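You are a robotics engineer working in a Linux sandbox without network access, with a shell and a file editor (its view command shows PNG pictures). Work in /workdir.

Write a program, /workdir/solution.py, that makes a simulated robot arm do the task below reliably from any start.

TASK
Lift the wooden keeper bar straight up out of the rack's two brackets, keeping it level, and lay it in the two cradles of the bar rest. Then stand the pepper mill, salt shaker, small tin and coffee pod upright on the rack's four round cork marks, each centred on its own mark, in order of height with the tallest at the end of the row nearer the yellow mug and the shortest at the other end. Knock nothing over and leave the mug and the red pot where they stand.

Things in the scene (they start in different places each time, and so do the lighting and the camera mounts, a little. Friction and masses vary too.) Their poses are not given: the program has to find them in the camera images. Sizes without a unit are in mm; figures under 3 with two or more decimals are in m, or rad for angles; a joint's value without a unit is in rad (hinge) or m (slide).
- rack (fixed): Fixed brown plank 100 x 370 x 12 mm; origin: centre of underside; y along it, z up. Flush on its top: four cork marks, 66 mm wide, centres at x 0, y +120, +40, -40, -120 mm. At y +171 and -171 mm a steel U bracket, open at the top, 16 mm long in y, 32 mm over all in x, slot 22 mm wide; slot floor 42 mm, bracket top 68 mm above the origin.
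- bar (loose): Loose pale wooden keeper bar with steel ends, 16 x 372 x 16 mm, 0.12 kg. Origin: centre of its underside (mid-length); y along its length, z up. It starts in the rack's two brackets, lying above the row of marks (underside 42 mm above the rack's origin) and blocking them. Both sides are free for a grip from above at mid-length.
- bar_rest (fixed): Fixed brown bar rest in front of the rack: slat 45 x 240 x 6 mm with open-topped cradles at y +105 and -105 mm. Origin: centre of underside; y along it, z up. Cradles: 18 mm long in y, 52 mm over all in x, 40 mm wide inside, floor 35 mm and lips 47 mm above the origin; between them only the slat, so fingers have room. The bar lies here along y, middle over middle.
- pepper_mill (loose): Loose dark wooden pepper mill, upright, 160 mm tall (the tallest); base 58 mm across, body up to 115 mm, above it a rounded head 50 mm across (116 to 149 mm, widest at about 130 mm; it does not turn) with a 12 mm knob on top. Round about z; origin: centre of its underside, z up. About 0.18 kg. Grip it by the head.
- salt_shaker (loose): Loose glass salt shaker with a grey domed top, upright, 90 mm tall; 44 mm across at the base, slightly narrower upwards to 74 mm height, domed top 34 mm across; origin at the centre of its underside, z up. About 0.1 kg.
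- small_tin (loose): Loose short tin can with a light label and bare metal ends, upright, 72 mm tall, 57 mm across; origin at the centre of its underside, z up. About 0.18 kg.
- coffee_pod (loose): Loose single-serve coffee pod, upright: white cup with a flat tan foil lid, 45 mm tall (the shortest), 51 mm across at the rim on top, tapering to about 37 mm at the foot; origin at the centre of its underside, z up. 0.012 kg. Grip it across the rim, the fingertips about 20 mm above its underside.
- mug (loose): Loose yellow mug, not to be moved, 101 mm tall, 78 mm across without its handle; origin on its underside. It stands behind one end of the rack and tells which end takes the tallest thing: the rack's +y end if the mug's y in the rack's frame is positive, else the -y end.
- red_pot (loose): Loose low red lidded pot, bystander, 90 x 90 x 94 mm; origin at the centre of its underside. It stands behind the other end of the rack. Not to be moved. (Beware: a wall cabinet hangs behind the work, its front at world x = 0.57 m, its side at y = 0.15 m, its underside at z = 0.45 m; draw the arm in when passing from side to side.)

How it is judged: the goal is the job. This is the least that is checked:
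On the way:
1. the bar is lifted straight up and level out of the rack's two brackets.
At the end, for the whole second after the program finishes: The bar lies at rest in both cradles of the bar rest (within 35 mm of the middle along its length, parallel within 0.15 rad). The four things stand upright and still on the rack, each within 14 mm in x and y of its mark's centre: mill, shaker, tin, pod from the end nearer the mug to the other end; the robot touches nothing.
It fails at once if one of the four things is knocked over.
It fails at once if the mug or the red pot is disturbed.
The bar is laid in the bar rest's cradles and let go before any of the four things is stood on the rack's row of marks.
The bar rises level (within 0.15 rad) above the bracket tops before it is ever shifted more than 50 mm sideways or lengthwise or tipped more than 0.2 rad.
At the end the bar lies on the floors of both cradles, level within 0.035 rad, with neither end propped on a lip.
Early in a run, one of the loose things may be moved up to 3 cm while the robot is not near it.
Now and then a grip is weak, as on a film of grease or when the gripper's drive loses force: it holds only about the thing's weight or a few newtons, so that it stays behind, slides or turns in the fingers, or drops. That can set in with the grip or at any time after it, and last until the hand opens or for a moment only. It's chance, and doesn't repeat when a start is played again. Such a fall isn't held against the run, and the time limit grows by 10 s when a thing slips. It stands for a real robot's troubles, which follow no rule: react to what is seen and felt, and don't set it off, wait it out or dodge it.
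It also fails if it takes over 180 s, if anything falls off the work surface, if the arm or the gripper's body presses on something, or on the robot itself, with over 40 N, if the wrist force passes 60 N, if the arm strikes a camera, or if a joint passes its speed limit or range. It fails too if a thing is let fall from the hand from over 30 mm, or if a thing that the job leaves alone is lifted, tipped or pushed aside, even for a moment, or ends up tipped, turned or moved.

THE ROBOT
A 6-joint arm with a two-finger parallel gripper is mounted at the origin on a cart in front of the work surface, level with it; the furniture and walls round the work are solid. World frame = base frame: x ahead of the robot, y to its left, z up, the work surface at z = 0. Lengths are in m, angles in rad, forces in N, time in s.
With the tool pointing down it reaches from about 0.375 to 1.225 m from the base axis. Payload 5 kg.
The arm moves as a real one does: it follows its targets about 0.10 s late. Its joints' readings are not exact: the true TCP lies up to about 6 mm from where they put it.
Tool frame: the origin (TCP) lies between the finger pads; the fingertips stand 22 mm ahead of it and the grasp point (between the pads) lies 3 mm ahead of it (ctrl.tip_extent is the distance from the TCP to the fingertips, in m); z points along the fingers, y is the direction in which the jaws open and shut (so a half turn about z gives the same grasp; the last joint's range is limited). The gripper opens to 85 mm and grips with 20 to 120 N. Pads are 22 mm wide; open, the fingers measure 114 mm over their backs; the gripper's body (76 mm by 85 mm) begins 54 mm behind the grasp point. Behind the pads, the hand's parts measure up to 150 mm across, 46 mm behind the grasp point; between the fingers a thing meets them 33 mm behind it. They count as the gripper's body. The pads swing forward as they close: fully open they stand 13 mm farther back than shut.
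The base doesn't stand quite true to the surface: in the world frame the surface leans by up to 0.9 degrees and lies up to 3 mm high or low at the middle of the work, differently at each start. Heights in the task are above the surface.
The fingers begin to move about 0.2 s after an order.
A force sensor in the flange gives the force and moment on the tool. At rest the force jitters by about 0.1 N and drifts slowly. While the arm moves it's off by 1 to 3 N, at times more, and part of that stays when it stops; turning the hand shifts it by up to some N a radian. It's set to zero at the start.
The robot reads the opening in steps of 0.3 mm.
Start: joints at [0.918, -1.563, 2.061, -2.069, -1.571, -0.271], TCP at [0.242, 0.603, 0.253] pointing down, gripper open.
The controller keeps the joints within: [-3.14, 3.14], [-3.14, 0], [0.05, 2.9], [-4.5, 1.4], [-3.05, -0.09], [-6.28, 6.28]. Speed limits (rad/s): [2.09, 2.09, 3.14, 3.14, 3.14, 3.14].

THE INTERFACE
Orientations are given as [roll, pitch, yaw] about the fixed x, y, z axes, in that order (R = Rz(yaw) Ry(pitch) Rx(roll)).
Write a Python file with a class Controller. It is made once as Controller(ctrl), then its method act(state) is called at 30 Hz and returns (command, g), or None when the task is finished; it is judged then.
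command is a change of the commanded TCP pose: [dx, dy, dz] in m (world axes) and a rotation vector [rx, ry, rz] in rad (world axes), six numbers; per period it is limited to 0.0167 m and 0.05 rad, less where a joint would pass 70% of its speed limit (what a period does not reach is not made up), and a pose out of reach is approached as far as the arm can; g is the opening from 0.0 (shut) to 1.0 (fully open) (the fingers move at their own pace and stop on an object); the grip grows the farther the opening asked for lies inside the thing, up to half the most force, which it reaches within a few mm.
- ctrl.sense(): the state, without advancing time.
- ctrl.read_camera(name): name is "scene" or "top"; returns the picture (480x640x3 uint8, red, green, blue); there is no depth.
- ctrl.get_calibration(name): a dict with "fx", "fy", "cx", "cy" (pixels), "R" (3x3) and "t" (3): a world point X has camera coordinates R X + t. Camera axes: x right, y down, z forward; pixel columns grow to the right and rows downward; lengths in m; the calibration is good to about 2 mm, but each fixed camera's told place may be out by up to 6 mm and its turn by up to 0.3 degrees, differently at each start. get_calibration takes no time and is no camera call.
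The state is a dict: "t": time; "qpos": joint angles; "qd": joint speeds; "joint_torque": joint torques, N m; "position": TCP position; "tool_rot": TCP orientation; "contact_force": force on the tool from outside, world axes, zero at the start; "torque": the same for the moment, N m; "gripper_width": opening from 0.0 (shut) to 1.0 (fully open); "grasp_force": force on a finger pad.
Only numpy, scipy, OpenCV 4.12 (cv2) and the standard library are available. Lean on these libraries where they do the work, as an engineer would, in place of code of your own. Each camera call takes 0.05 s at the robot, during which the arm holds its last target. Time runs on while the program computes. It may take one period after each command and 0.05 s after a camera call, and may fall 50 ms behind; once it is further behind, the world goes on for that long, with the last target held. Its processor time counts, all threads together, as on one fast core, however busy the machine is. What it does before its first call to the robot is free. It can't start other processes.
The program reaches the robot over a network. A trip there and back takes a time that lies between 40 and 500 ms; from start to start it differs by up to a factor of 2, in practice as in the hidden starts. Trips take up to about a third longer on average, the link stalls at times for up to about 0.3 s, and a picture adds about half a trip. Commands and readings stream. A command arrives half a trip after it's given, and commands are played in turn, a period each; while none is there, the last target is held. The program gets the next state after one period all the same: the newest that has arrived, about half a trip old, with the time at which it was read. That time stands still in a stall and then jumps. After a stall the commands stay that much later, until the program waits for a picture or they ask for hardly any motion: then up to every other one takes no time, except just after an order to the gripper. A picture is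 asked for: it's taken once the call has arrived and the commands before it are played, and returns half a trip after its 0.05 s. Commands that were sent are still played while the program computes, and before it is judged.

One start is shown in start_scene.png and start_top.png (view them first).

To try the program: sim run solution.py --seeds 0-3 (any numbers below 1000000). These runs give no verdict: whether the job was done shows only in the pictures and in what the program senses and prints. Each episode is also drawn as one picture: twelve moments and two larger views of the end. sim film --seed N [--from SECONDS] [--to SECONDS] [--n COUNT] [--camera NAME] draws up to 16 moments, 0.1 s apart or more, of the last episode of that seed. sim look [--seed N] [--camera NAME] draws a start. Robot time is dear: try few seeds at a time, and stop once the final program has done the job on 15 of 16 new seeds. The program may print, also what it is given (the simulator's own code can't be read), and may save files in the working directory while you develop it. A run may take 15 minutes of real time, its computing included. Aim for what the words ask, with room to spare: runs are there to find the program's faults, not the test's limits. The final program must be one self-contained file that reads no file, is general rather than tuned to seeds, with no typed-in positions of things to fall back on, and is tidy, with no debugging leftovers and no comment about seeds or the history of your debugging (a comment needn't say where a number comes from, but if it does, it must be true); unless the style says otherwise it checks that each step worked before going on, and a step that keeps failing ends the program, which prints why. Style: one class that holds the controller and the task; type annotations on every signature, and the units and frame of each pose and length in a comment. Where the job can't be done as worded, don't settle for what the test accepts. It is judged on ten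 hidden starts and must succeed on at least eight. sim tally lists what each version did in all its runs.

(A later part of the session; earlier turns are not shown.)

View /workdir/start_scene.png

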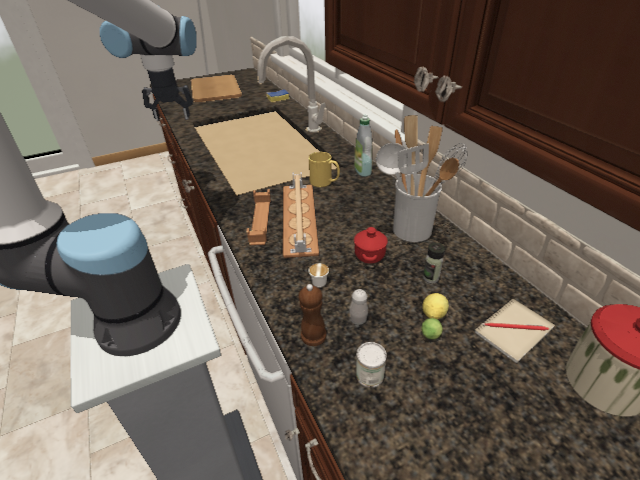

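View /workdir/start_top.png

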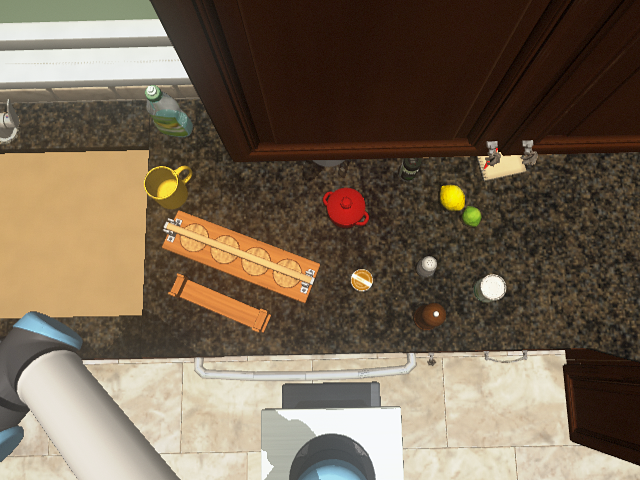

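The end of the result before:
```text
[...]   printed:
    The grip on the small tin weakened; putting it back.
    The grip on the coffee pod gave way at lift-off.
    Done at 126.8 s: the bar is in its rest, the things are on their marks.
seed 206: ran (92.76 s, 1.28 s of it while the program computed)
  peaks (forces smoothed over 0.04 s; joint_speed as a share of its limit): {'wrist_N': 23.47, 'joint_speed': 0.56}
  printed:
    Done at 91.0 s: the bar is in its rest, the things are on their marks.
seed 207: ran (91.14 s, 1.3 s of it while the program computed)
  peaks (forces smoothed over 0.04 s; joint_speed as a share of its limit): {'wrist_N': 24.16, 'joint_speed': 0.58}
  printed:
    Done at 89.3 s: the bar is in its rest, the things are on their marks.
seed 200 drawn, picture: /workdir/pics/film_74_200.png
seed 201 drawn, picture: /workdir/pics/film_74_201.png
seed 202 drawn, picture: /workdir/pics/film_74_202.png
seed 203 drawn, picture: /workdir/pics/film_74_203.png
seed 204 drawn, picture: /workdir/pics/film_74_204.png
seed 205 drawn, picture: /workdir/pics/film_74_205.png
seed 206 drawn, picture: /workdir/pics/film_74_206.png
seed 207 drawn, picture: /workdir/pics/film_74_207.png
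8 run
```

```bash
cd /workdir; cat > ends.py <<'E'
import sys,glob,cv2,numpy as np
T=[]
for s in range(int(sys.argv[1]),int(sys.argv[1])+8):
    im=cv2.imread(glob.glob(f'pics/film_*_{s}.png')[0])
    a=cv2.resize(im[675+135:675+325,100:370],None,fx=2.2,fy=2.2,interpolation=cv2.INTER_CUBIC);b=cv2.resize(im[675+100:675+290,790:975],None,fx=2.2,fy=2.2,interpolation=cv2.INTER_CUBIC)
    v=cv2.convertScaleAbs(np.hstack([a,b]),alpha=1.3);cv2.putText(v,str(s),(5,25),0,.8,(0,255,255),2);T.append(v)
cv2.imwrite('v.png',np.vstack([np.hstack(T[i:i+2]) for i in range(0,8,2)]))
E
python3 ends.py 200; sed -n '330,$p' solution.py
```

View /workdir/v.png

```text
            yield from self._await_grip_change()
            drop, force = force - self.state["grasp_force"], self.state["grasp_force"]
            if step > 0 and drop > 2:
                stiffness = np.clip(drop / step, *GRIP_STIFFNESS)
            step = max(force - LIGHT_GRIP, 0.0) / stiffness
            self.opening += step
            if force < LIGHT_GRIP + 8:
                return

    def _await_grip_change(self) -> Steps:
        """Wait until the pad force has answered the last order to the gripper, or clearly will not."""
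        force, until = self.state["grasp_force"], self.state["t"] + 1.5
        while self.state["t"] < until:
            yield from self._step(self.pose)
            if abs(self.state["grasp_force"] - force) > 2:
                until = min(until, self.state["t"] + 0.2)

    def _feel_down(self, lowest_z: float, slow_z: float, slow_speed: float, holding: bool) -> Steps:
        """Sink until the ground pushes back and return that TCP height (m), or None at lowest_z (m).

        Below the TCP height slow_z (m) it sinks at slow_speed (m/s). If `holding`, the grip is kept light.
        """
        free = (yield from self._mean_force())[2]
        regrips = 3 if holding else 0
        while self.state["position"][2] > lowest_z + 0.0008:
            z = self.state["position"][2]
            if self.state["contact_force"][2] - free > 3.0:
                if (yield from self._mean_force(0.25))[2] - free > 2.5:
                    return z
            elif regrips and not NO_GRIP < self.state["grasp_force"] < LIGHT_GRIP + 10:
                regrips -= 1  # the load is gone, or a weak drive has come back
                self.opening -= 0.003
                yield from self._await_grip_change()
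                if self._is_empty():
                    return None
                yield from self._ease_grip()
            else:  # never lead the readings by much, so that a stalled link stops the descent
                speed = slow_speed if self.pose[2] < slow_z else SINK_SPEED
                target = max(self.pose[2] - speed * DT, min(z - 0.45 * speed, self.pose[2]), lowest_z)
                yield from self._step(np.array([*self.pose[:2], target, self.pose[3]]))
        return None

    def _let_go(self, opening: float) -> Steps:
        """Open the fingers to `opening` (m) and draw them straight up, clear of what they held."""
        self.opening = opening
        yield from self._await_fingers()
        yield from self._move_z(self.pose[2] + 0.065, VERTICAL_SPEED)

    # ------------------------------------------------------------------ keeping clear

    def _obstacles(self, skip: str) -> Array:
        """Everything but `skip` as upright cylinders: rows of world x, y, radius, height (m)."""
        rows = [(*xy, 0.065, 0.102) for xy in self.bystanders.values()]
        rows += [(*xy, THINGS[name]["radius"], THINGS[name]["height"] + self._ground(xy))
                 for name, xy in self.things.items() if name != skip]
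        rows += [(*self._place(self.rack, (x, y)), 0.009, BRACKET_TOP)
                 for x in (-0.01, 0.01) for y in (-BRACKET_Y, BRACKET_Y)]
        rows += [(*self._place(self.rest, (0, y)), 0.027, CRADLE_LIP) for y in (-CRADLE_Y, CRADLE_Y)]
        rows += [(*self._place(self.bar, (0, y)), 0.012, BRACKET_FLOOR + BAR_SIDE)
                 for y in np.linspace(-0.18, 0.18, 19)]
        return np.array(rows)

    def _gaps(self, pose: Array, box: Box, obstacles: Array) -> Array:
        """Sideways distance (m) from one box of the hand at a hand pose to each obstacle."""
        outside = np.abs(self._local(pose[[0, 1, 3]], obstacles[:, :2])) - box[:2]
        return np.linalg.norm(np.maximum(outside, 0), axis=1) - obstacles[:, 2]

    def _clear_yaw(self, name: str, xy: Array, z: float, preferred: float) -> float:
        """The yaw (rad) nearest `preferred` that leaves the hand room with its TCP at xy, z (m)."""
        obstacles = self._obstacles(name)

        def room(yaw: float) -> float:
            pose = np.array([*xy, z, yaw])
            return min(self._gaps(pose, box, obstacles)[obstacles[:, 3] > z + box[2] - 0.015].min(initial=0.025)
                       for box in HAND)

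        turns = np.linspace(-np.pi / 2, np.pi / 2, 25)
        return preferred + max(turns, key=lambda turn: room(preferred + turn) - 0.004 * abs(turn))

    def _safe_height(self, goal: Array, boxes: tuple[Box, ...], skip: str) -> float:
        """The lowest TCP height (m) at which `boxes` pass over everything on the way to `goal`."""
        obstacles = self._obstacles(skip)
        return max(obstacles[self._gaps(pose, box, obstacles) < 0.018, 3].max(initial=RACK_TOP) + 0.018 - box[2]
                   for pose in self._path(self.pose, goal, 60) for box in boxes)

    def _travel(self, goal: ArrayLike, speed: float) -> Steps:
        """Take the empty hand over everything to the x, y and yaw of `goal`, at its height or above."""
        goal = np.array(goal, dtype=float)
        safe = self._safe_height(goal, HAND, "")
        if self.pose[2] < safe:
            yield from self._move_z(safe, VERTICAL_SPEED)
        goal[2] = max(goal[2], safe)
        yield from self._move(goal, speed)

    # ------------------------------------------------------------------ moving

    def _step(self, target: Array) -> Steps:
        """One period: command the hand pose `target`."""
        change = target - self.pose
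        self.pose = np.array(target, dtype=float)
        yield np.array([*change[:3], 0.0, 0.0, change[3]]), float(np.clip(self.opening / STROKE, 0, 1))

    def _wait(self, seconds: float) -> Steps:
        """Hold the commanded pose."""
        for _ in range(round(seconds / DT)):
            yield from self._step(self.pose)

    def _measured_pose(self) -> Array:
        """The hand pose as last read."""
        yaw = self.state["tool_rot"][2] - np.pi / 2
        return np.append(self.state["position"], self.pose[3] + self._wrap(yaw - self.pose[3], 2 * np.pi))

    @staticmethod
    def _wrap(angle: float, period: float = np.pi) -> float:
        """An angle (rad) reduced to within half a period of zero."""
        return (angle + period / 2) % period - period / 2

    def _width(self) -> float:
        """The opening as last read, m."""
        return self.state["gripper_width"] * STROKE

    def _settle(self, tolerance: float = 0.0005) -> Steps:
        """Wait until the readings show the hand within `tolerance` (m) of where it was sent."""
        goal = self.pose.copy()
        for _ in range(3):
            deadline = self.state["t"] + 2.0
            while self.state["t"] < deadline:
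                if np.all(np.abs(self._measured_pose() - goal) < np.multiply(tolerance, (1, 1, 1, 6))):
                    return
                yield from self._step(self.pose)
            self.pose = self._measured_pose()  # the controller cut part of a command
            yield from self._move(goal, 0.05)
        raise RuntimeError(f"the arm does not reach {goal.round(3)}")

    @staticmethod
    def _path(start: Array, goal: Array, count: int) -> Array:
        """Hand poses on a straight line, bent to keep within reach and clear of the wall cabinet."""
        path = np.linspace(start, goal, count)
        radius = np.hypot(path[:, 0], path[:, 1])
        path[:, :2] *= np.maximum(min(INNER_REACH, radius[0], radius[-1]) / radius, 1)[:, None]
        beside_cabinet = np.maximum(path[:, 1] - CABINET_Y - WRIST_RADIUS, 0)
        fade = np.linspace(0, np.linalg.norm(goal[:2] - start[:2]), count)
        limit = np.maximum.reduce([CABINET_X - WRIST_RADIUS + beside_cabinet, start[0] - fade, goal[0] - fade[::-1]])
        path[:, 0] = np.minimum(path[:, 0], limit)
        return path

    def _move(self, goal: ArrayLike, speed: float, acceleration: float = 1.5) -> Steps:
        """Move smoothly to the hand pose `goal` at up to `speed` (m/s) and `acceleration` (m/s^2)."""
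        goal = np.array(goal, dtype=float)
        path = self._path(self.pose, goal, 50)
        length = max(np.linalg.norm(np.diff(path[:, :3], axis=0), axis=1).sum(),
                     abs(goal[3] - self.pose[3]) * speed / TURN_SPEED)
        if length < 1e-5:
            return
        speed = min(speed, np.sqrt(acceleration * length))
        ramp = int(np.ceil(speed / acceleration / DT))
        path = self._path(self.pose, goal, int(np.ceil(length / speed / DT)) + 1)
        path = np.pad(path, ((ramp - 1, ramp - 1), (0, 0)), mode="edge")
        for pose in np.lib.stride_tricks.sliding_window_view(path, ramp, axis=0).mean(axis=2)[1:]:
            yield from self._step(pose)

    def _move_z(self, z: float, speed: float, acceleration: float = 1.5) -> Steps:
        """Move straight up or down to the TCP height z (m)."""
        yield from self._move([*self.pose[:2], z, self.pose[3]], speed, acceleration)

    def _mean_force(self, seconds: float = 0.15) -> Steps:
        """Hold still and return the mean force on the tool (N, world axes)."""
        readings = []
        for _ in range(round(seconds / DT)):
            yield from self._step(self.pose)
            readings.append(self.state["contact_force"])
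        return np.mean(readings, axis=0)

    # ------------------------------------------------------------------ camera geometry

    @staticmethod
    def _place(flat: Array, local: ArrayLike) -> Array:
        """World xy (m) of points given as xy (m) in the frame of a flat pose."""
        c, s = np.cos(flat[2]), np.sin(flat[2])
        return np.asarray(local) @ np.array([[c, s], [-s, c]]) + flat[:2]

    @staticmethod
    def _local(flat: Array, xy: ArrayLike) -> Array:
        """The inverse of _place: world xy (m) to xy (m) in the frame of a flat pose."""
        c, s = np.cos(flat[2]), np.sin(flat[2])
        return (np.asarray(xy) - flat[:2]) @ np.array([[c, -s], [s, c]])

    def _camera_matrix(self, error: Array) -> Array:
        """3x4 projection of the top camera, shifted (m) and turned (rad) by the six of `error`."""
        told = self.calibration
        k = np.array([[told["fx"], 0, told["cx"]], [0, told["fy"], told["cy"]], [0, 0, 1]])
        turn = Rotation.from_rotvec(error[3:]).as_matrix()
        return k @ turn @ np.column_stack([told["R"], told["t"] + error[:3]])

    def _homography(self, z: float) -> Array:
        """Maps world xy (m) on the plane at height z (m) to pixels."""
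        p = self.projection
        return np.column_stack([p[:, 0], p[:, 1], p[:, 2] * z + p[:, 3]])

    def _sample(self, channel: Array, xy: Array, z: float) -> Array:
        """Values of an image channel at world points xy (m) at height z (m)."""
        uv = cv2.perspectiveTransform(xy.reshape(1, -1, 2), self._homography(z))[0]
        return ndimage.map_coordinates(channel, uv.T[::-1], order=1)

    def _plan_view(self, channel: Array, z: float, far_x: float = AREA_X[1]) -> Array:
        """A channel resampled at height z (m) over the search area up to far_x (m): rows along x."""
        grid = np.array([[0, CELL, AREA_X[0]], [CELL, 0, AREA_Y[0]], [0, 0, 1]])
        size = (round(np.ptp(AREA_Y) / CELL), round((far_x - AREA_X[0]) / CELL))
        return cv2.warpPerspective(channel.astype(np.float32), self._homography(z) @ grid, size,
                                   flags=cv2.INTER_LINEAR | cv2.WARP_INVERSE_MAP)

    @staticmethod
    def _cell_xy(column_row: ArrayLike) -> Array:
        """World xy (m) of a plan view's cell."""
        return np.array([AREA_X[0], AREA_Y[0]]) + CELL * np.asarray(column_row)[::-1]

    def _counter_only(self, image: Array) -> Array:
        """The picture with the pale floor in front of the counter blacked out."""
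        floor = np.array([[[COUNTER_X, -0.7], [COUNTER_X, 0.7], [-0.3, 0.7], [-0.3, -0.7]]])  # m
        corners = cv2.perspectiveTransform(floor, self._homography(0.0))
        return cv2.fillPoly(image.copy(), corners.round().astype(np.int32), (0, 0, 0))

    def _calibrate(self, image: Array) -> bool:
        """Refit the camera's pose to all sightings of the wrist cap, this picture's included.

        What the camera then measures is in the frame the arm reads, joint errors and all.
        """
        cap = np.append(self.state["position"] + [0, 0, CAP_Z], 1.0)  # m, homogeneous
        expected = self.projection @ cap
        red, _, blue = cv2.split(image.astype(np.int16))
        contours, _ = cv2.findContours((blue - red > 22).astype(np.uint8), cv2.RETR_EXTERNAL, cv2.CHAIN_APPROX_SIMPLE)
        for hull in map(cv2.convexHull, contours):
            moments, radius = cv2.moments(hull), cv2.minEnclosingCircle(hull)[1]
            if moments["m00"] < max(1000, 0.8 * np.pi * radius ** 2):
                continue
            centre = np.array([moments["m10"], moments["m01"]]) / moments["m00"]
            if np.linalg.norm(centre - expected[:2] / expected[2]) < 20:
                self.sightings.append((cap, centre))
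                break
        else:
            return False
        caps, pixels = (np.array(column) for column in zip(*self.sightings))
        spread = np.array([0.004] * 3 + [0.002] * 3)  # m, rad: likely error of the told pose

        def residuals(scaled: Array) -> Array:
            seen = caps @ self._camera_matrix(scaled * spread).T
            return np.append((seen[:, :2] / seen[:, 2:] - pixels) / 0.5, scaled)

        self.projection = self._camera_matrix(optimize.least_squares(residuals, np.zeros(6)).x * spread)
        return True

    # ------------------------------------------------------------------ finding things

    @staticmethod
    def _polish(score: Score, start: Array, steps: ArrayLike) -> Array:
        """The local maximum of `score` near `start`; `steps` are the first steps on each axis."""
        simplex = np.vstack([start, start + np.diag(steps)])
        return optimize.minimize(lambda p: -score(p), start, method="Nelder-Mead",
                                 options=dict(initial_simplex=simplex, xatol=1e-4, fatol=0.1)).x

    def _find_strip(self, channel: Array, size: tuple[float, float], z: float,
                    yaws: Array) -> tuple[Array, float]:
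        """Flat pose and contrast of a bright rectangle of `size` (m) lying at height z (m)."""
        plan = cv2.resize(self._plan_view(channel, z), None, fx=0.5, fy=0.5, interpolation=cv2.INTER_AREA)
        across, along = (2 * round(side / (4 * CELL) - 0.5) + 1 for side in size)
        side = max(plan.shape)
        middle = (np.array(plan.shape[::-1]) - 1) / 2
        flank = across // 2 + 2  # cells from the axis to the darker strip on either side
        best = (-np.inf, np.zeros(3))
        for yaw in yaws:
            turn = cv2.getRotationMatrix2D(tuple(middle), -np.degrees(yaw), 1.0)
            turn[:, 2] += side / 2 - middle
            turned = cv2.warpAffine(plan, turn, (side, side))
            lines = cv2.blur(turned, (along // 2 | 1, 1))
            half = cv2.blur(lines, (1, across)) - np.maximum(np.roll(lines, flank, 0), np.roll(lines, -flank, 0))
            both_halves = np.minimum(np.roll(half, along // 4, 1), np.roll(half, -(along // 4), 1))
            _, contrast, _, peak = cv2.minMaxLoc(both_halves)
            if contrast > best[0]:
                cell = 2 * cv2.invertAffineTransform(turn) @ [*peak, 1] + 0.5
                best = (contrast, np.append(self._cell_xy(cell), yaw))
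        return best[1], best[0]

    def _edge_contrast(self, channel: Array, flat: Array, z: float, points: Array, normals: Array) -> float:
        """Mean drop of a channel across an outline: points (m) and outward normals in `flat`'s frame."""
        inside, outside = (self._sample(channel, self._place(flat, points + reach * normals), z)
                           for reach in (-0.002, 0.002))
        return float(np.mean(inside - outside))

    def _fit_rectangle(self, flat: Array, sides: Score, ends: Score, first_reach: float = 0.03) -> Array:
        """Refine a flat pose: across and in yaw by `sides`, lengthwise within first_reach (m) by `ends`."""
        for reach, step in ((first_reach, 0.002), (0.003, 0.0003)):
            start = flat
            across, turn = self._polish(lambda p: sides(np.append(self._place(start, (p[0], 0)), start[2] + p[1])),
                                        np.zeros(2), (0.002, 0.01))
            flat = max((np.append(self._place(start, (across, y)), start[2] + turn)
                        for y in np.arange(-reach, reach, step)), key=ends)
        return flat

    def _sides(self, channel: Array, z: float, half_width: float, span: float) -> Score:
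        """Scores a flat pose by the edges at x = +-half_width, y within +-span, height z (all m)."""
        points = np.array([(x, y) for x in (-half_width, half_width) for y in np.linspace(-span, span, 40)])
        return lambda flat: self._edge_contrast(channel, flat, z, points, np.sign(points) * (1, 0))

    def _ends(self, channel: Array, z: float, half_length: float, xs: Array) -> Score:
        """Scores a flat pose by the edges at y = +-half_length, x = +-xs, height z (all m)."""
        points = np.array([(x, y) for x in (*-xs, *xs) for y in (-half_length, half_length)])
        return lambda flat: self._edge_contrast(channel, flat, z, points, np.sign(points) * (0, 1))

    def _find_fixtures(self, image: Array) -> None:
        """Find the rack and the bar rest."""
        red, green, blue = cv2.split(cv2.GaussianBlur(image.astype(np.float32), (0, 0), 0.6))
        wood = np.clip(red - blue, 0, 150)
        yaws = np.arange(-0.9, 0.9, 0.03)
        rack, rack_contrast = self._find_strip(wood, RACK_SIZE, RACK_TOP, yaws)
        rest, rest_contrast = self._find_strip(wood, REST_SIZE, REST_TOP, yaws)
        if min(rack_contrast, rest_contrast) < 20:
            raise RuntimeError("the rack or the bar rest is not in the picture")
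        arcs = CIRCLE[np.abs(CIRCLE[:, 0]) > 0.6]  # the parts of the marks' rims that the bar leaves in view
        marks = np.vstack([MARK_RADIUS * arcs + [0, y] for y in MARK_Y]), np.tile(arcs, (len(MARK_Y), 1))
        corners = self._ends(wood, RACK_TOP, RACK_SIZE[1] / 2, np.linspace(0.036, 0.046, 6))
        self.rack = self._fit_rectangle(rack, self._sides(wood, RACK_TOP, RACK_SIZE[0] / 2, 0.17),
                                        lambda p: corners(p) + self._edge_contrast(green, p, RACK_TOP, *marks))
        self.rest = self._fit_rectangle(rest, self._sides(wood, REST_TOP / 2, REST_SIZE[0] / 2, 0.08),
                                        self._ends(wood, 0.015, REST_SIZE[1] / 2, np.linspace(0.002, 0.015, 5)))

    def _find_bar(self, image: Array) -> Optional[Array]:
        """Flat pose of the bar, wherever it lies."""
        red, green, blue = cv2.split(image.astype(np.float32))
        pale = 255 * green / (red + 1) * ((red > 100) & (blue < 0.78 * red))  # how yellow wood is, lit or not
        z = BRACKET_FLOOR + BAR_SIDE
        flat, contrast = self._find_strip(pale, (BAR_SIDE - 0.004, BAR_LENGTH - 0.02), z,
                                          self.rack[2] + np.arange(-52, 53) * 0.03)
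        if contrast < 12:
            return None
        tint = (red - blue) / (red + 1)
        ends = np.outer((-1, 1), (0, BAR_LENGTH / 2))  # m, in the bar's frame

        def steel_ends(pose: Array) -> float:
            wood, steel = (self._place(pose, ends * scale) for scale in (0.945, 0.985))
            return float(np.min((self._sample(tint, wood, z) - self._sample(tint, steel, z))
                                * self._sample(green, steel, z)))

        for reach in (0.15, 0.01):  # the second pass allows for what the bar lies on
            flat = self._fit_rectangle(flat, self._sides(green, z, BAR_SIDE / 2, 0.14), steel_ends, reach)
            z = self._bar_height(flat) + BAR_SIDE
        return flat

    def _bar_height(self, flat: Array) -> float:
        """Height (m) of the middle of the bar's underside if it lies on the fixtures in this flat pose."""
        along = np.arange(-46.5, 47) * 0.004  # m
        points = self._place(flat, np.outer(along, (0, 1)))
        (rack_x, rack_y), (rest_x, rest_y) = (np.abs(self._local(f, points)).T for f in (self.rack, self.rest))
        bracket, cradle = np.abs(rack_y - BRACKET_Y) < 0.008, np.abs(rest_y - CRADLE_Y) < 0.009
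        support = np.select(
            [bracket & (rack_x < 0.007), bracket & (rack_x < 0.022), cradle & (rest_x < 0.014),
             cradle & (rest_x < 0.032), (rack_x < 0.055) & (rack_y < 0.185), (rest_x < 0.028) & (rest_y < 0.12)],
            [BRACKET_FLOOR, BRACKET_TOP, CRADLE_FLOOR, CRADLE_LIP, RACK_TOP, REST_TOP])
        left, right = along[along < 0, None], along[along > 0]
        spans = (support[along < 0, None] * right - support[along > 0] * left) / (right - left)
        return float(spans.max())

    def _find_bystanders(self, image: Array) -> None:
        """Find the mug and the red pot: the largest yellow and red patches behind the rack."""
        red, green, blue = cv2.split(image.astype(np.float32))
        for name, colour in (("mug", (green - blue > 0.42 * red) & (red > 0.9 * green)), ("red pot", red > 2.2 * green)):
            plan = (self._plan_view(colour & (red > 45), 0.05, BACK_X) > 0.5).astype(np.uint8)
            plan = cv2.morphologyEx(cv2.medianBlur(plan, 5), cv2.MORPH_OPEN, np.ones((13, 13), np.uint8))
            _, _, stats, centres = cv2.connectedComponentsWithStats(plan)
            found = []
            for area, centre in zip(stats[1:, cv2.CC_STAT_AREA], centres[1:]):
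                x, y = self._local(self.rack, self._cell_xy(centre))
                if x > RACK_SIZE[0] / 2 and abs(y) < 0.35:
                    found.append((area, *self._cell_xy(centre)))
            if found:
                self.bystanders[name] = np.array(max(found)[1:])
            elif name not in self.bystanders:
                raise RuntimeError(f"the {name} is not in the picture")

    def _blank(self, mask: Array, footprint: Array, heights: tuple[float, ...]) -> None:
        """Clear the pixels of `mask` that show an upright prism: footprint in world xy (m), heights (m)."""
        corners = np.hstack([cv2.perspectiveTransform(footprint[None], self._homography(z)) for z in heights])
        cv2.fillConvexPoly(mask, cv2.convexHull(corners.round().astype(np.int32)), 0)

    def _find_things(self, image: Array) -> dict[str, Array]:
        """World xy (m) of each thing that is seen upright, told by the pattern of its top."""
        hue, saturation, value = cv2.split(cv2.cvtColor(image, cv2.COLOR_RGB2HSV))
        least = image.min(axis=2).astype(np.float32)
        bright = (least > 0.37 * np.percentile(least, 99)).astype(np.uint8)  # low enough for shadows
        brown = (hue >= 3) & (hue <= 17) & (saturation > 90) & (value < 185)
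        tan = (hue >= 11) & (hue <= 26) & (saturation > 135) & (value > 70)
        knobs = bright & (saturation < 70)  # kept whole: the mill's knob can show in front of a bracket
        for end in (-BRACKET_Y, BRACKET_Y):  # the steel brackets and the bar can look white too
            footprint = [[x, end * scale] for x in (-0.036, 0.036) for scale in (0.94, 1.1)]
            self._blank(bright, self._place(self.rack, footprint), (RACK_TOP, BRACKET_TOP))
        if self.bar is not None:
            footprint = [[x, y] for x in (-0.009, 0.009) for y in (-0.19, 0.19)]
            self._blank(bright, self._place(self.bar, footprint), (self._bar_height(self.bar) + BAR_SIDE,))
        u, v = np.meshgrid(*[np.arange(-22, 23) * CELL] * 2)  # m, offsets from a thing's centre
        r = np.hypot(u, v)

        def share(plan: Array, zone: Array) -> Array:
            zone = zone[zone.any(axis=1)][:, zone.any(axis=0)]
            return cv2.filter2D(plan, -1, (zone / zone.sum()).astype(np.float32))

        def pattern(name: str, z: float) -> Array:
            lit = self._plan_view(bright & (saturation < (110 if name == "coffee pod" else 70)), z)
            if name == "small tin":
                return share(lit, r < 0.025) ** 3 * (1 - share(lit, (r > 0.034) & (r < 0.044)))
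            if name == "salt shaker":
                return share(lit, r < 0.013) ** 3 * (1 - share(lit, (r > 0.026) & (r < 0.036)))
            if name == "pepper mill":
                head = share(self._plan_view(brown, z), (r > 0.009) & (r < 0.020))
                return share(self._plan_view(knobs, z), r < 0.004) * head
            foil = self._plan_view(tan, z)
            bands = [np.abs(u * np.cos(a) + v * np.sin(a)) for a in np.arange(12) * np.pi / 12]
            return np.max([share(lit, (r < 0.021) & (band < 0.003))
                           * share(foil, (r < 0.020) & (band > 0.008)) for band in bands], axis=0)

        neutral = 50 * np.log(np.maximum(2 * least - value, 0) + 40)  # high on white and grey, lit or not
        found = {}
        for name in ORDER:
            thing = THINGS[name]
            matches = pattern(name, thing["white"][-1][0])
            _, match, _, peak = cv2.minMaxLoc(matches)
            rim_only = name == "coffee pod"
            if match > (0.55 if rim_only else 0.7):
                shade = cv2.GaussianBlur(least if rim_only else neutral, (0, 0), 0.6)
                found[name] = self._centre(shade, self._cell_xy(peak), thing["white"], rim_only)
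                footprint = found[name] + (thing["radius"] + 0.003) * CIRCLE
                self._blank(bright, footprint, (RACK_TOP, thing["height"] + RACK_TOP))
        return found

    def _centre(self, shade: Array, xy: Array, circles: ArrayLike, rim_only: bool) -> Array:
        """World xy (m), near `xy`, at which the silhouette of a stack of circles fits the picture best.

        The shape is bright in `shade`: all of it, or with `rim_only` just a thin line round it.
        """
        heights, radii = np.array(circles).T
        eye = -np.linalg.solve(self.projection[:, :3], self.projection[:, 3])  # m, the camera's position
        for _ in range(2):  # the second pass allows for the plank under the thing
            z = heights + self._ground(xy)
            scale = (eye[2] - z[-1]) / (eye[2] - z)  # carries each circle into the plane of the topmost
            rims = (np.outer(scale - 1, xy - eye[:2])[:, None] + (scale * radii)[:, None, None] * CIRCLE)
            outline = rims[np.argmax((rims * CIRCLE).sum(axis=2), axis=0), np.arange(len(CIRCLE))]

            def fit(centre: Array) -> float:
                flat = np.append(centre, 0.0)
                inner = self._edge_contrast(shade, flat, z[-1], outline - 0.004 * CIRCLE, -CIRCLE) if rim_only else 0
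                return self._edge_contrast(shade, flat, z[-1], outline, CIRCLE) + inner

            starts = [xy + CELL * np.array([i, j]) for i in range(-3, 4) for j in range(-3, 4)]
            xy = self._polish(fit, max(starts, key=fit), (0.002, 0.002))
        return xy

    def _ground(self, xy: Array) -> float:
        """Height (m) of what a thing at world xy (m) stands on: the plank or the counter."""
        return RACK_TOP if np.all(np.abs(self._local(self.rack, xy)) < np.divide(RACK_SIZE, 2)) else 0.0
```

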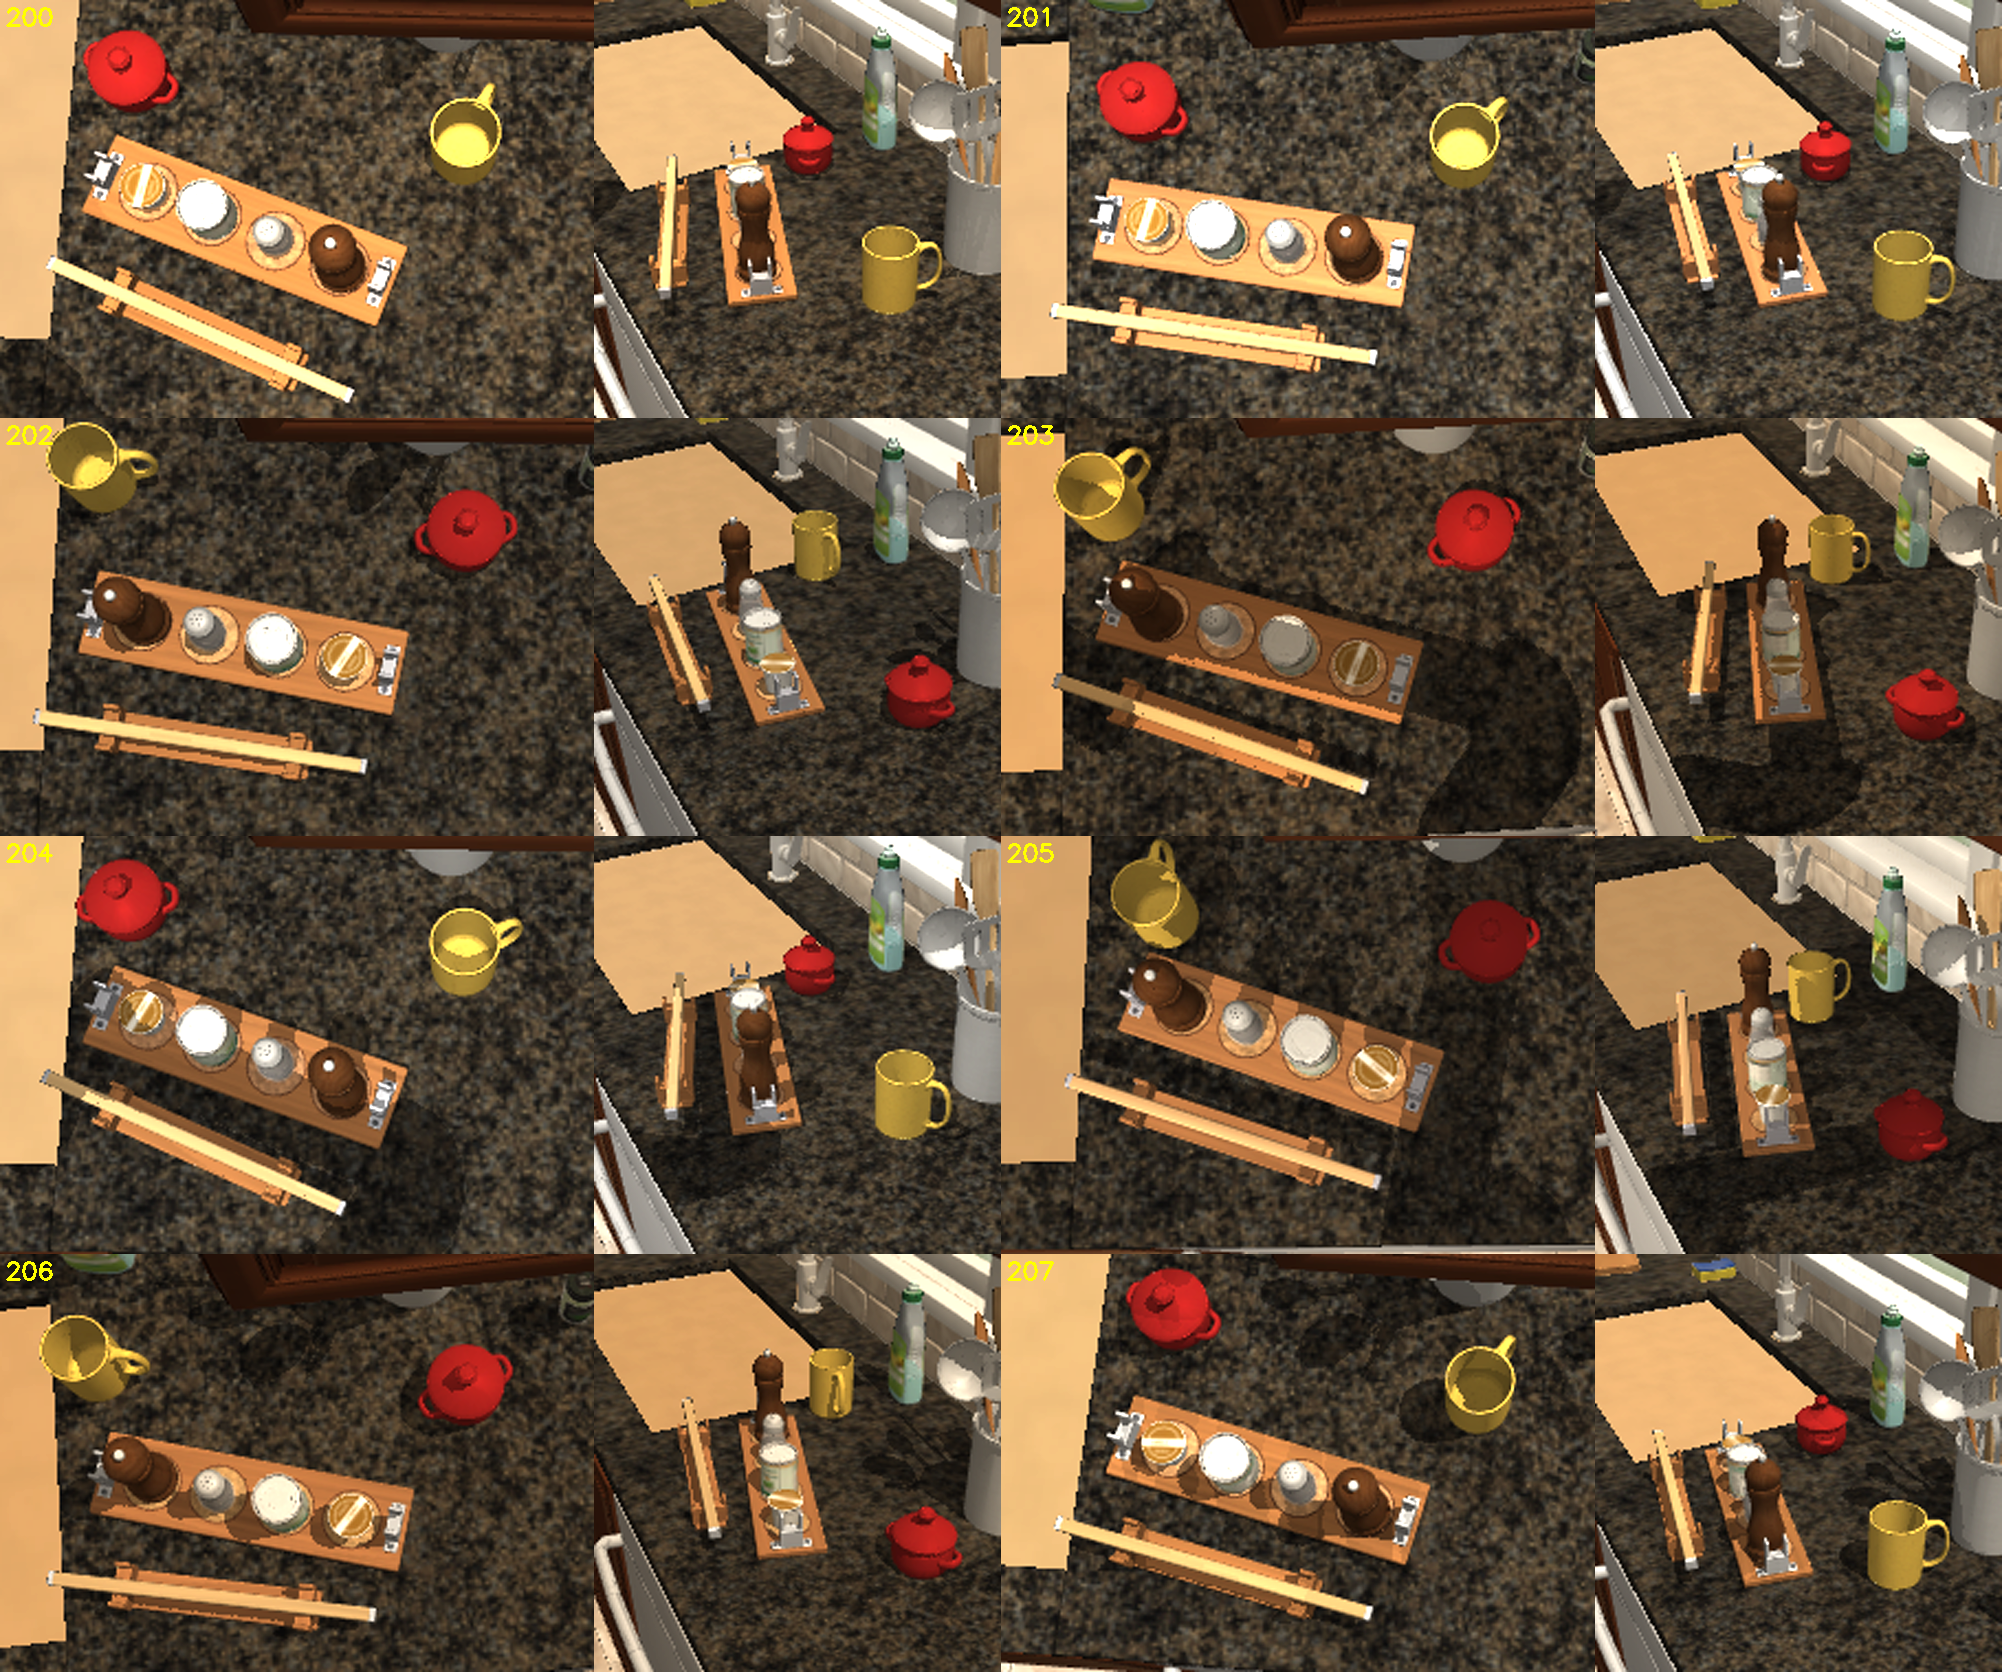

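```bash
cd /workdir; md5sum solution.py; sim run solution.py --seeds 208-215; python3 ends.py 208; sim tally | tail -15
```

View /workdir/v.png

```text
c965bc89ab31a6958a05fb1a22d6cf39  solution.py
seed 208: ran (95.14 s, 1.47 s of it while the program computed)
  peaks (forces smoothed over 0.04 s; joint_speed as a share of its limit): {'wrist_N': 23.57, 'joint_speed': 0.56}
  printed:
    Done at 93.1 s: the bar is in its rest, the things are on their marks.
seed 209: ran (114.79 s, 1.66 s of it while the program computed)
  peaks (forces smoothed over 0.04 s; joint_speed as a share of its limit): {'wrist_N': 25.47, 'joint_speed': 0.57}
  printed:
    The grip on the bar gave way at lift-off.
    The grip on the salt shaker gave way at lift-off.
    Done at 112.8 s: the bar is in its rest, the things are on their marks.
seed 210: ran (107.54 s, 1.23 s of it while the program computed)
  peaks (forces smoothed over 0.04 s; joint_speed as a share of its limit): {'wrist_N': 24.38, 'joint_speed': 0.58}
  printed:
    The grip on the coffee pod gave way at lift-off.
    Done at 105.5 s: the bar is in its rest, the things are on their marks.
seed 211: ran (92.44 s, 1.07 s of it while the program computed)
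  peaks (forces smoothed over 0.04 s; joint_speed as a share of its limit): {'wrist_N': 21.54, 'joint_speed': 0.56}
  printed:
    Done at 90.4 s: the bar is in its rest, the things are on their marks.
seed 212: ran (106.87 s, 1.11 s of it while the program computed)
  peaks (forces smoothed over 0.04 s; joint_speed as a share of its limit): {'wrist_N': 27.17, 'joint_speed': 0.6}
  printed:
    The grip on the coffee pod gave way at lift-off.
    Done at 105.0 s: the bar is in its rest, the things are on their marks.
seed 213: ran (93.6 s, 1.3 s of it while the program computed)
  peaks (forces smoothed over 0.04 s; joint_speed as a share of its limit): {'wrist_N': 21.77, 'joint_speed': 0.58}
  printed:
    Done at 91.5 s: the bar is in its rest, the things are on their marks.
seed 214: ran (98.75 s, 1.27 s of it while the program computed)
  peaks (forces smoothed over 0.04 s; joint_speed as a share of its limit): {'wrist_N': 30.71, 'joint_speed': 0.58}
  printed:
    Done at 96.9 s: the bar is in its rest, the things are on their marks.
seed 215: ran (94.34 s, 1.08 s of it while the program computed)
  peaks (forces smoothed over 0.04 s; joint_speed as a share of its limit): {'wrist_N': 22.6, 'joint_speed': 0.58}
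  printed:
    Done at 92.5 s: the bar is in its rest, the things are on their marks.
seed 208 drawn, picture: /workdir/pics/film_82_208.png
seed 209 drawn, picture: /workdir/pics/film_82_209.png
seed 210 drawn, picture: /workdir/pics/film_82_210.png
seed 211 drawn, picture: /workdir/pics/film_82_211.png
seed 212 drawn, picture: /workdir/pics/film_82_212.png
seed 213 drawn, picture: /workdir/pics/film_82_213.png
seed 214 drawn, picture: /workdir/pics/film_82_214.png
seed 215 drawn, picture: /workdir/pics/film_82_215.png
8 run
version 1, probe0.py: 2 runs, on seeds 0-1; peak wrist force 0 N, highest fall 0 mm, largest shift of a thing to be left alone 0 mm
version 2, probe0.py: 42 runs, on seeds 2-11,100-131; peak wrist force 0 N, highest fall 0 mm, largest shift of a thing to be left alone 0 mm
version 3, probe1.py: 1 runs, on seeds 0; peak wrist force 62 N, highest fall 0 mm, largest shift of a thing to be left alone 0 mm
version 4, probe1.py: 1 runs, on seeds 1; peak wrist force 62 N, highest fall 0 mm, largest shift of a thing to be left alone 0 mm
version 5, probe2.py: 1 runs, on seeds 1; peak wrist force 27 N, highest fall 0 mm, largest shift of a thing to be left alone 0 mm
version 6, dev.py: 1 runs, on seeds 1; peak wrist force 22 N, highest fall 0 mm, largest shift of a thing to be left alone 0 mm
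version 7, dev.py: 4 runs, on seeds 2-5; peak wrist force 28 N, highest fall 0 mm, largest shift of a thing to be left alone 0 mm
version 8, dev.py: 4 runs, on seeds 6-9; peak wrist force 38 N, highest fall 0 mm, largest shift of a thing to be left alone 0 mm
version 9, dev.py: 4 runs, on seeds 10-13; peak wrist force 24 N, highest fall 0 mm, largest shift of a thing to be left alone 0 mm
version 10, inj.py: 4 runs, on seeds 20-23; peak wrist force 60 N, highest fall 143 mm, largest shift of a thing to be left alone 3 mm
version 11, inj.py: 2 runs, on seeds 22-23; peak wrist force 62 N, highest fall 43 mm, largest shift of a thing to be left alone 0 mm
version 12, solution.py as it stands: 16 runs, on seeds 200-215; peak wrist force 32 N, highest fall 1 mm, largest shift of a thing to be left alone 0 mm
```

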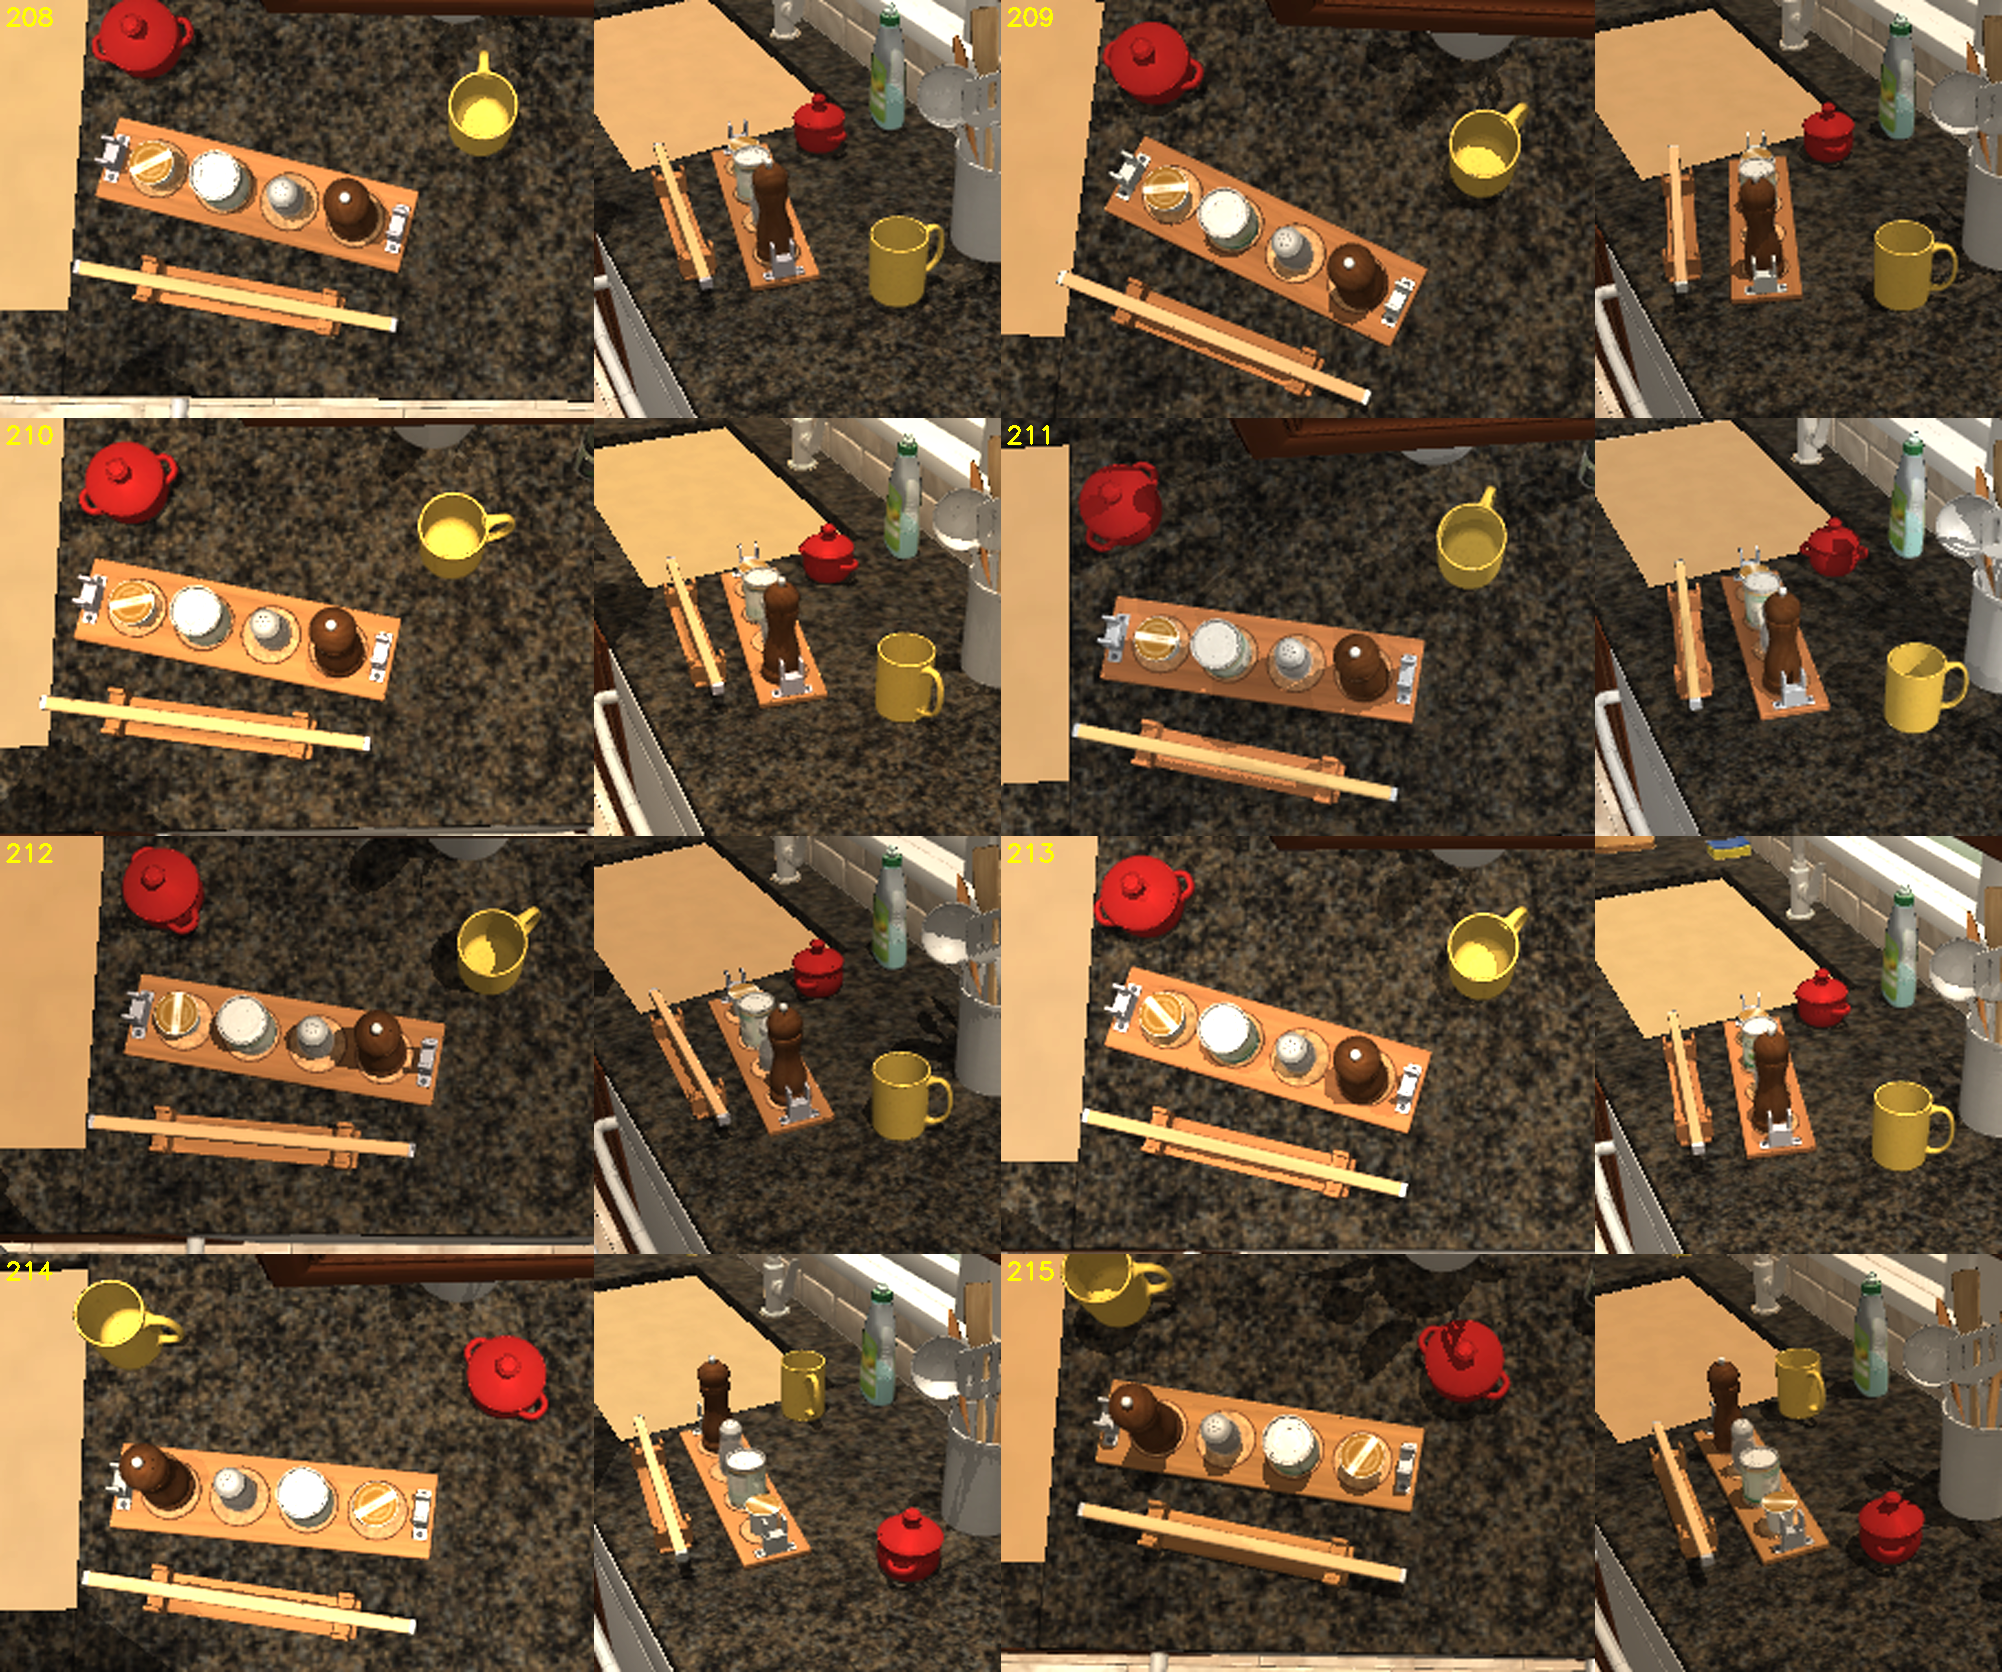

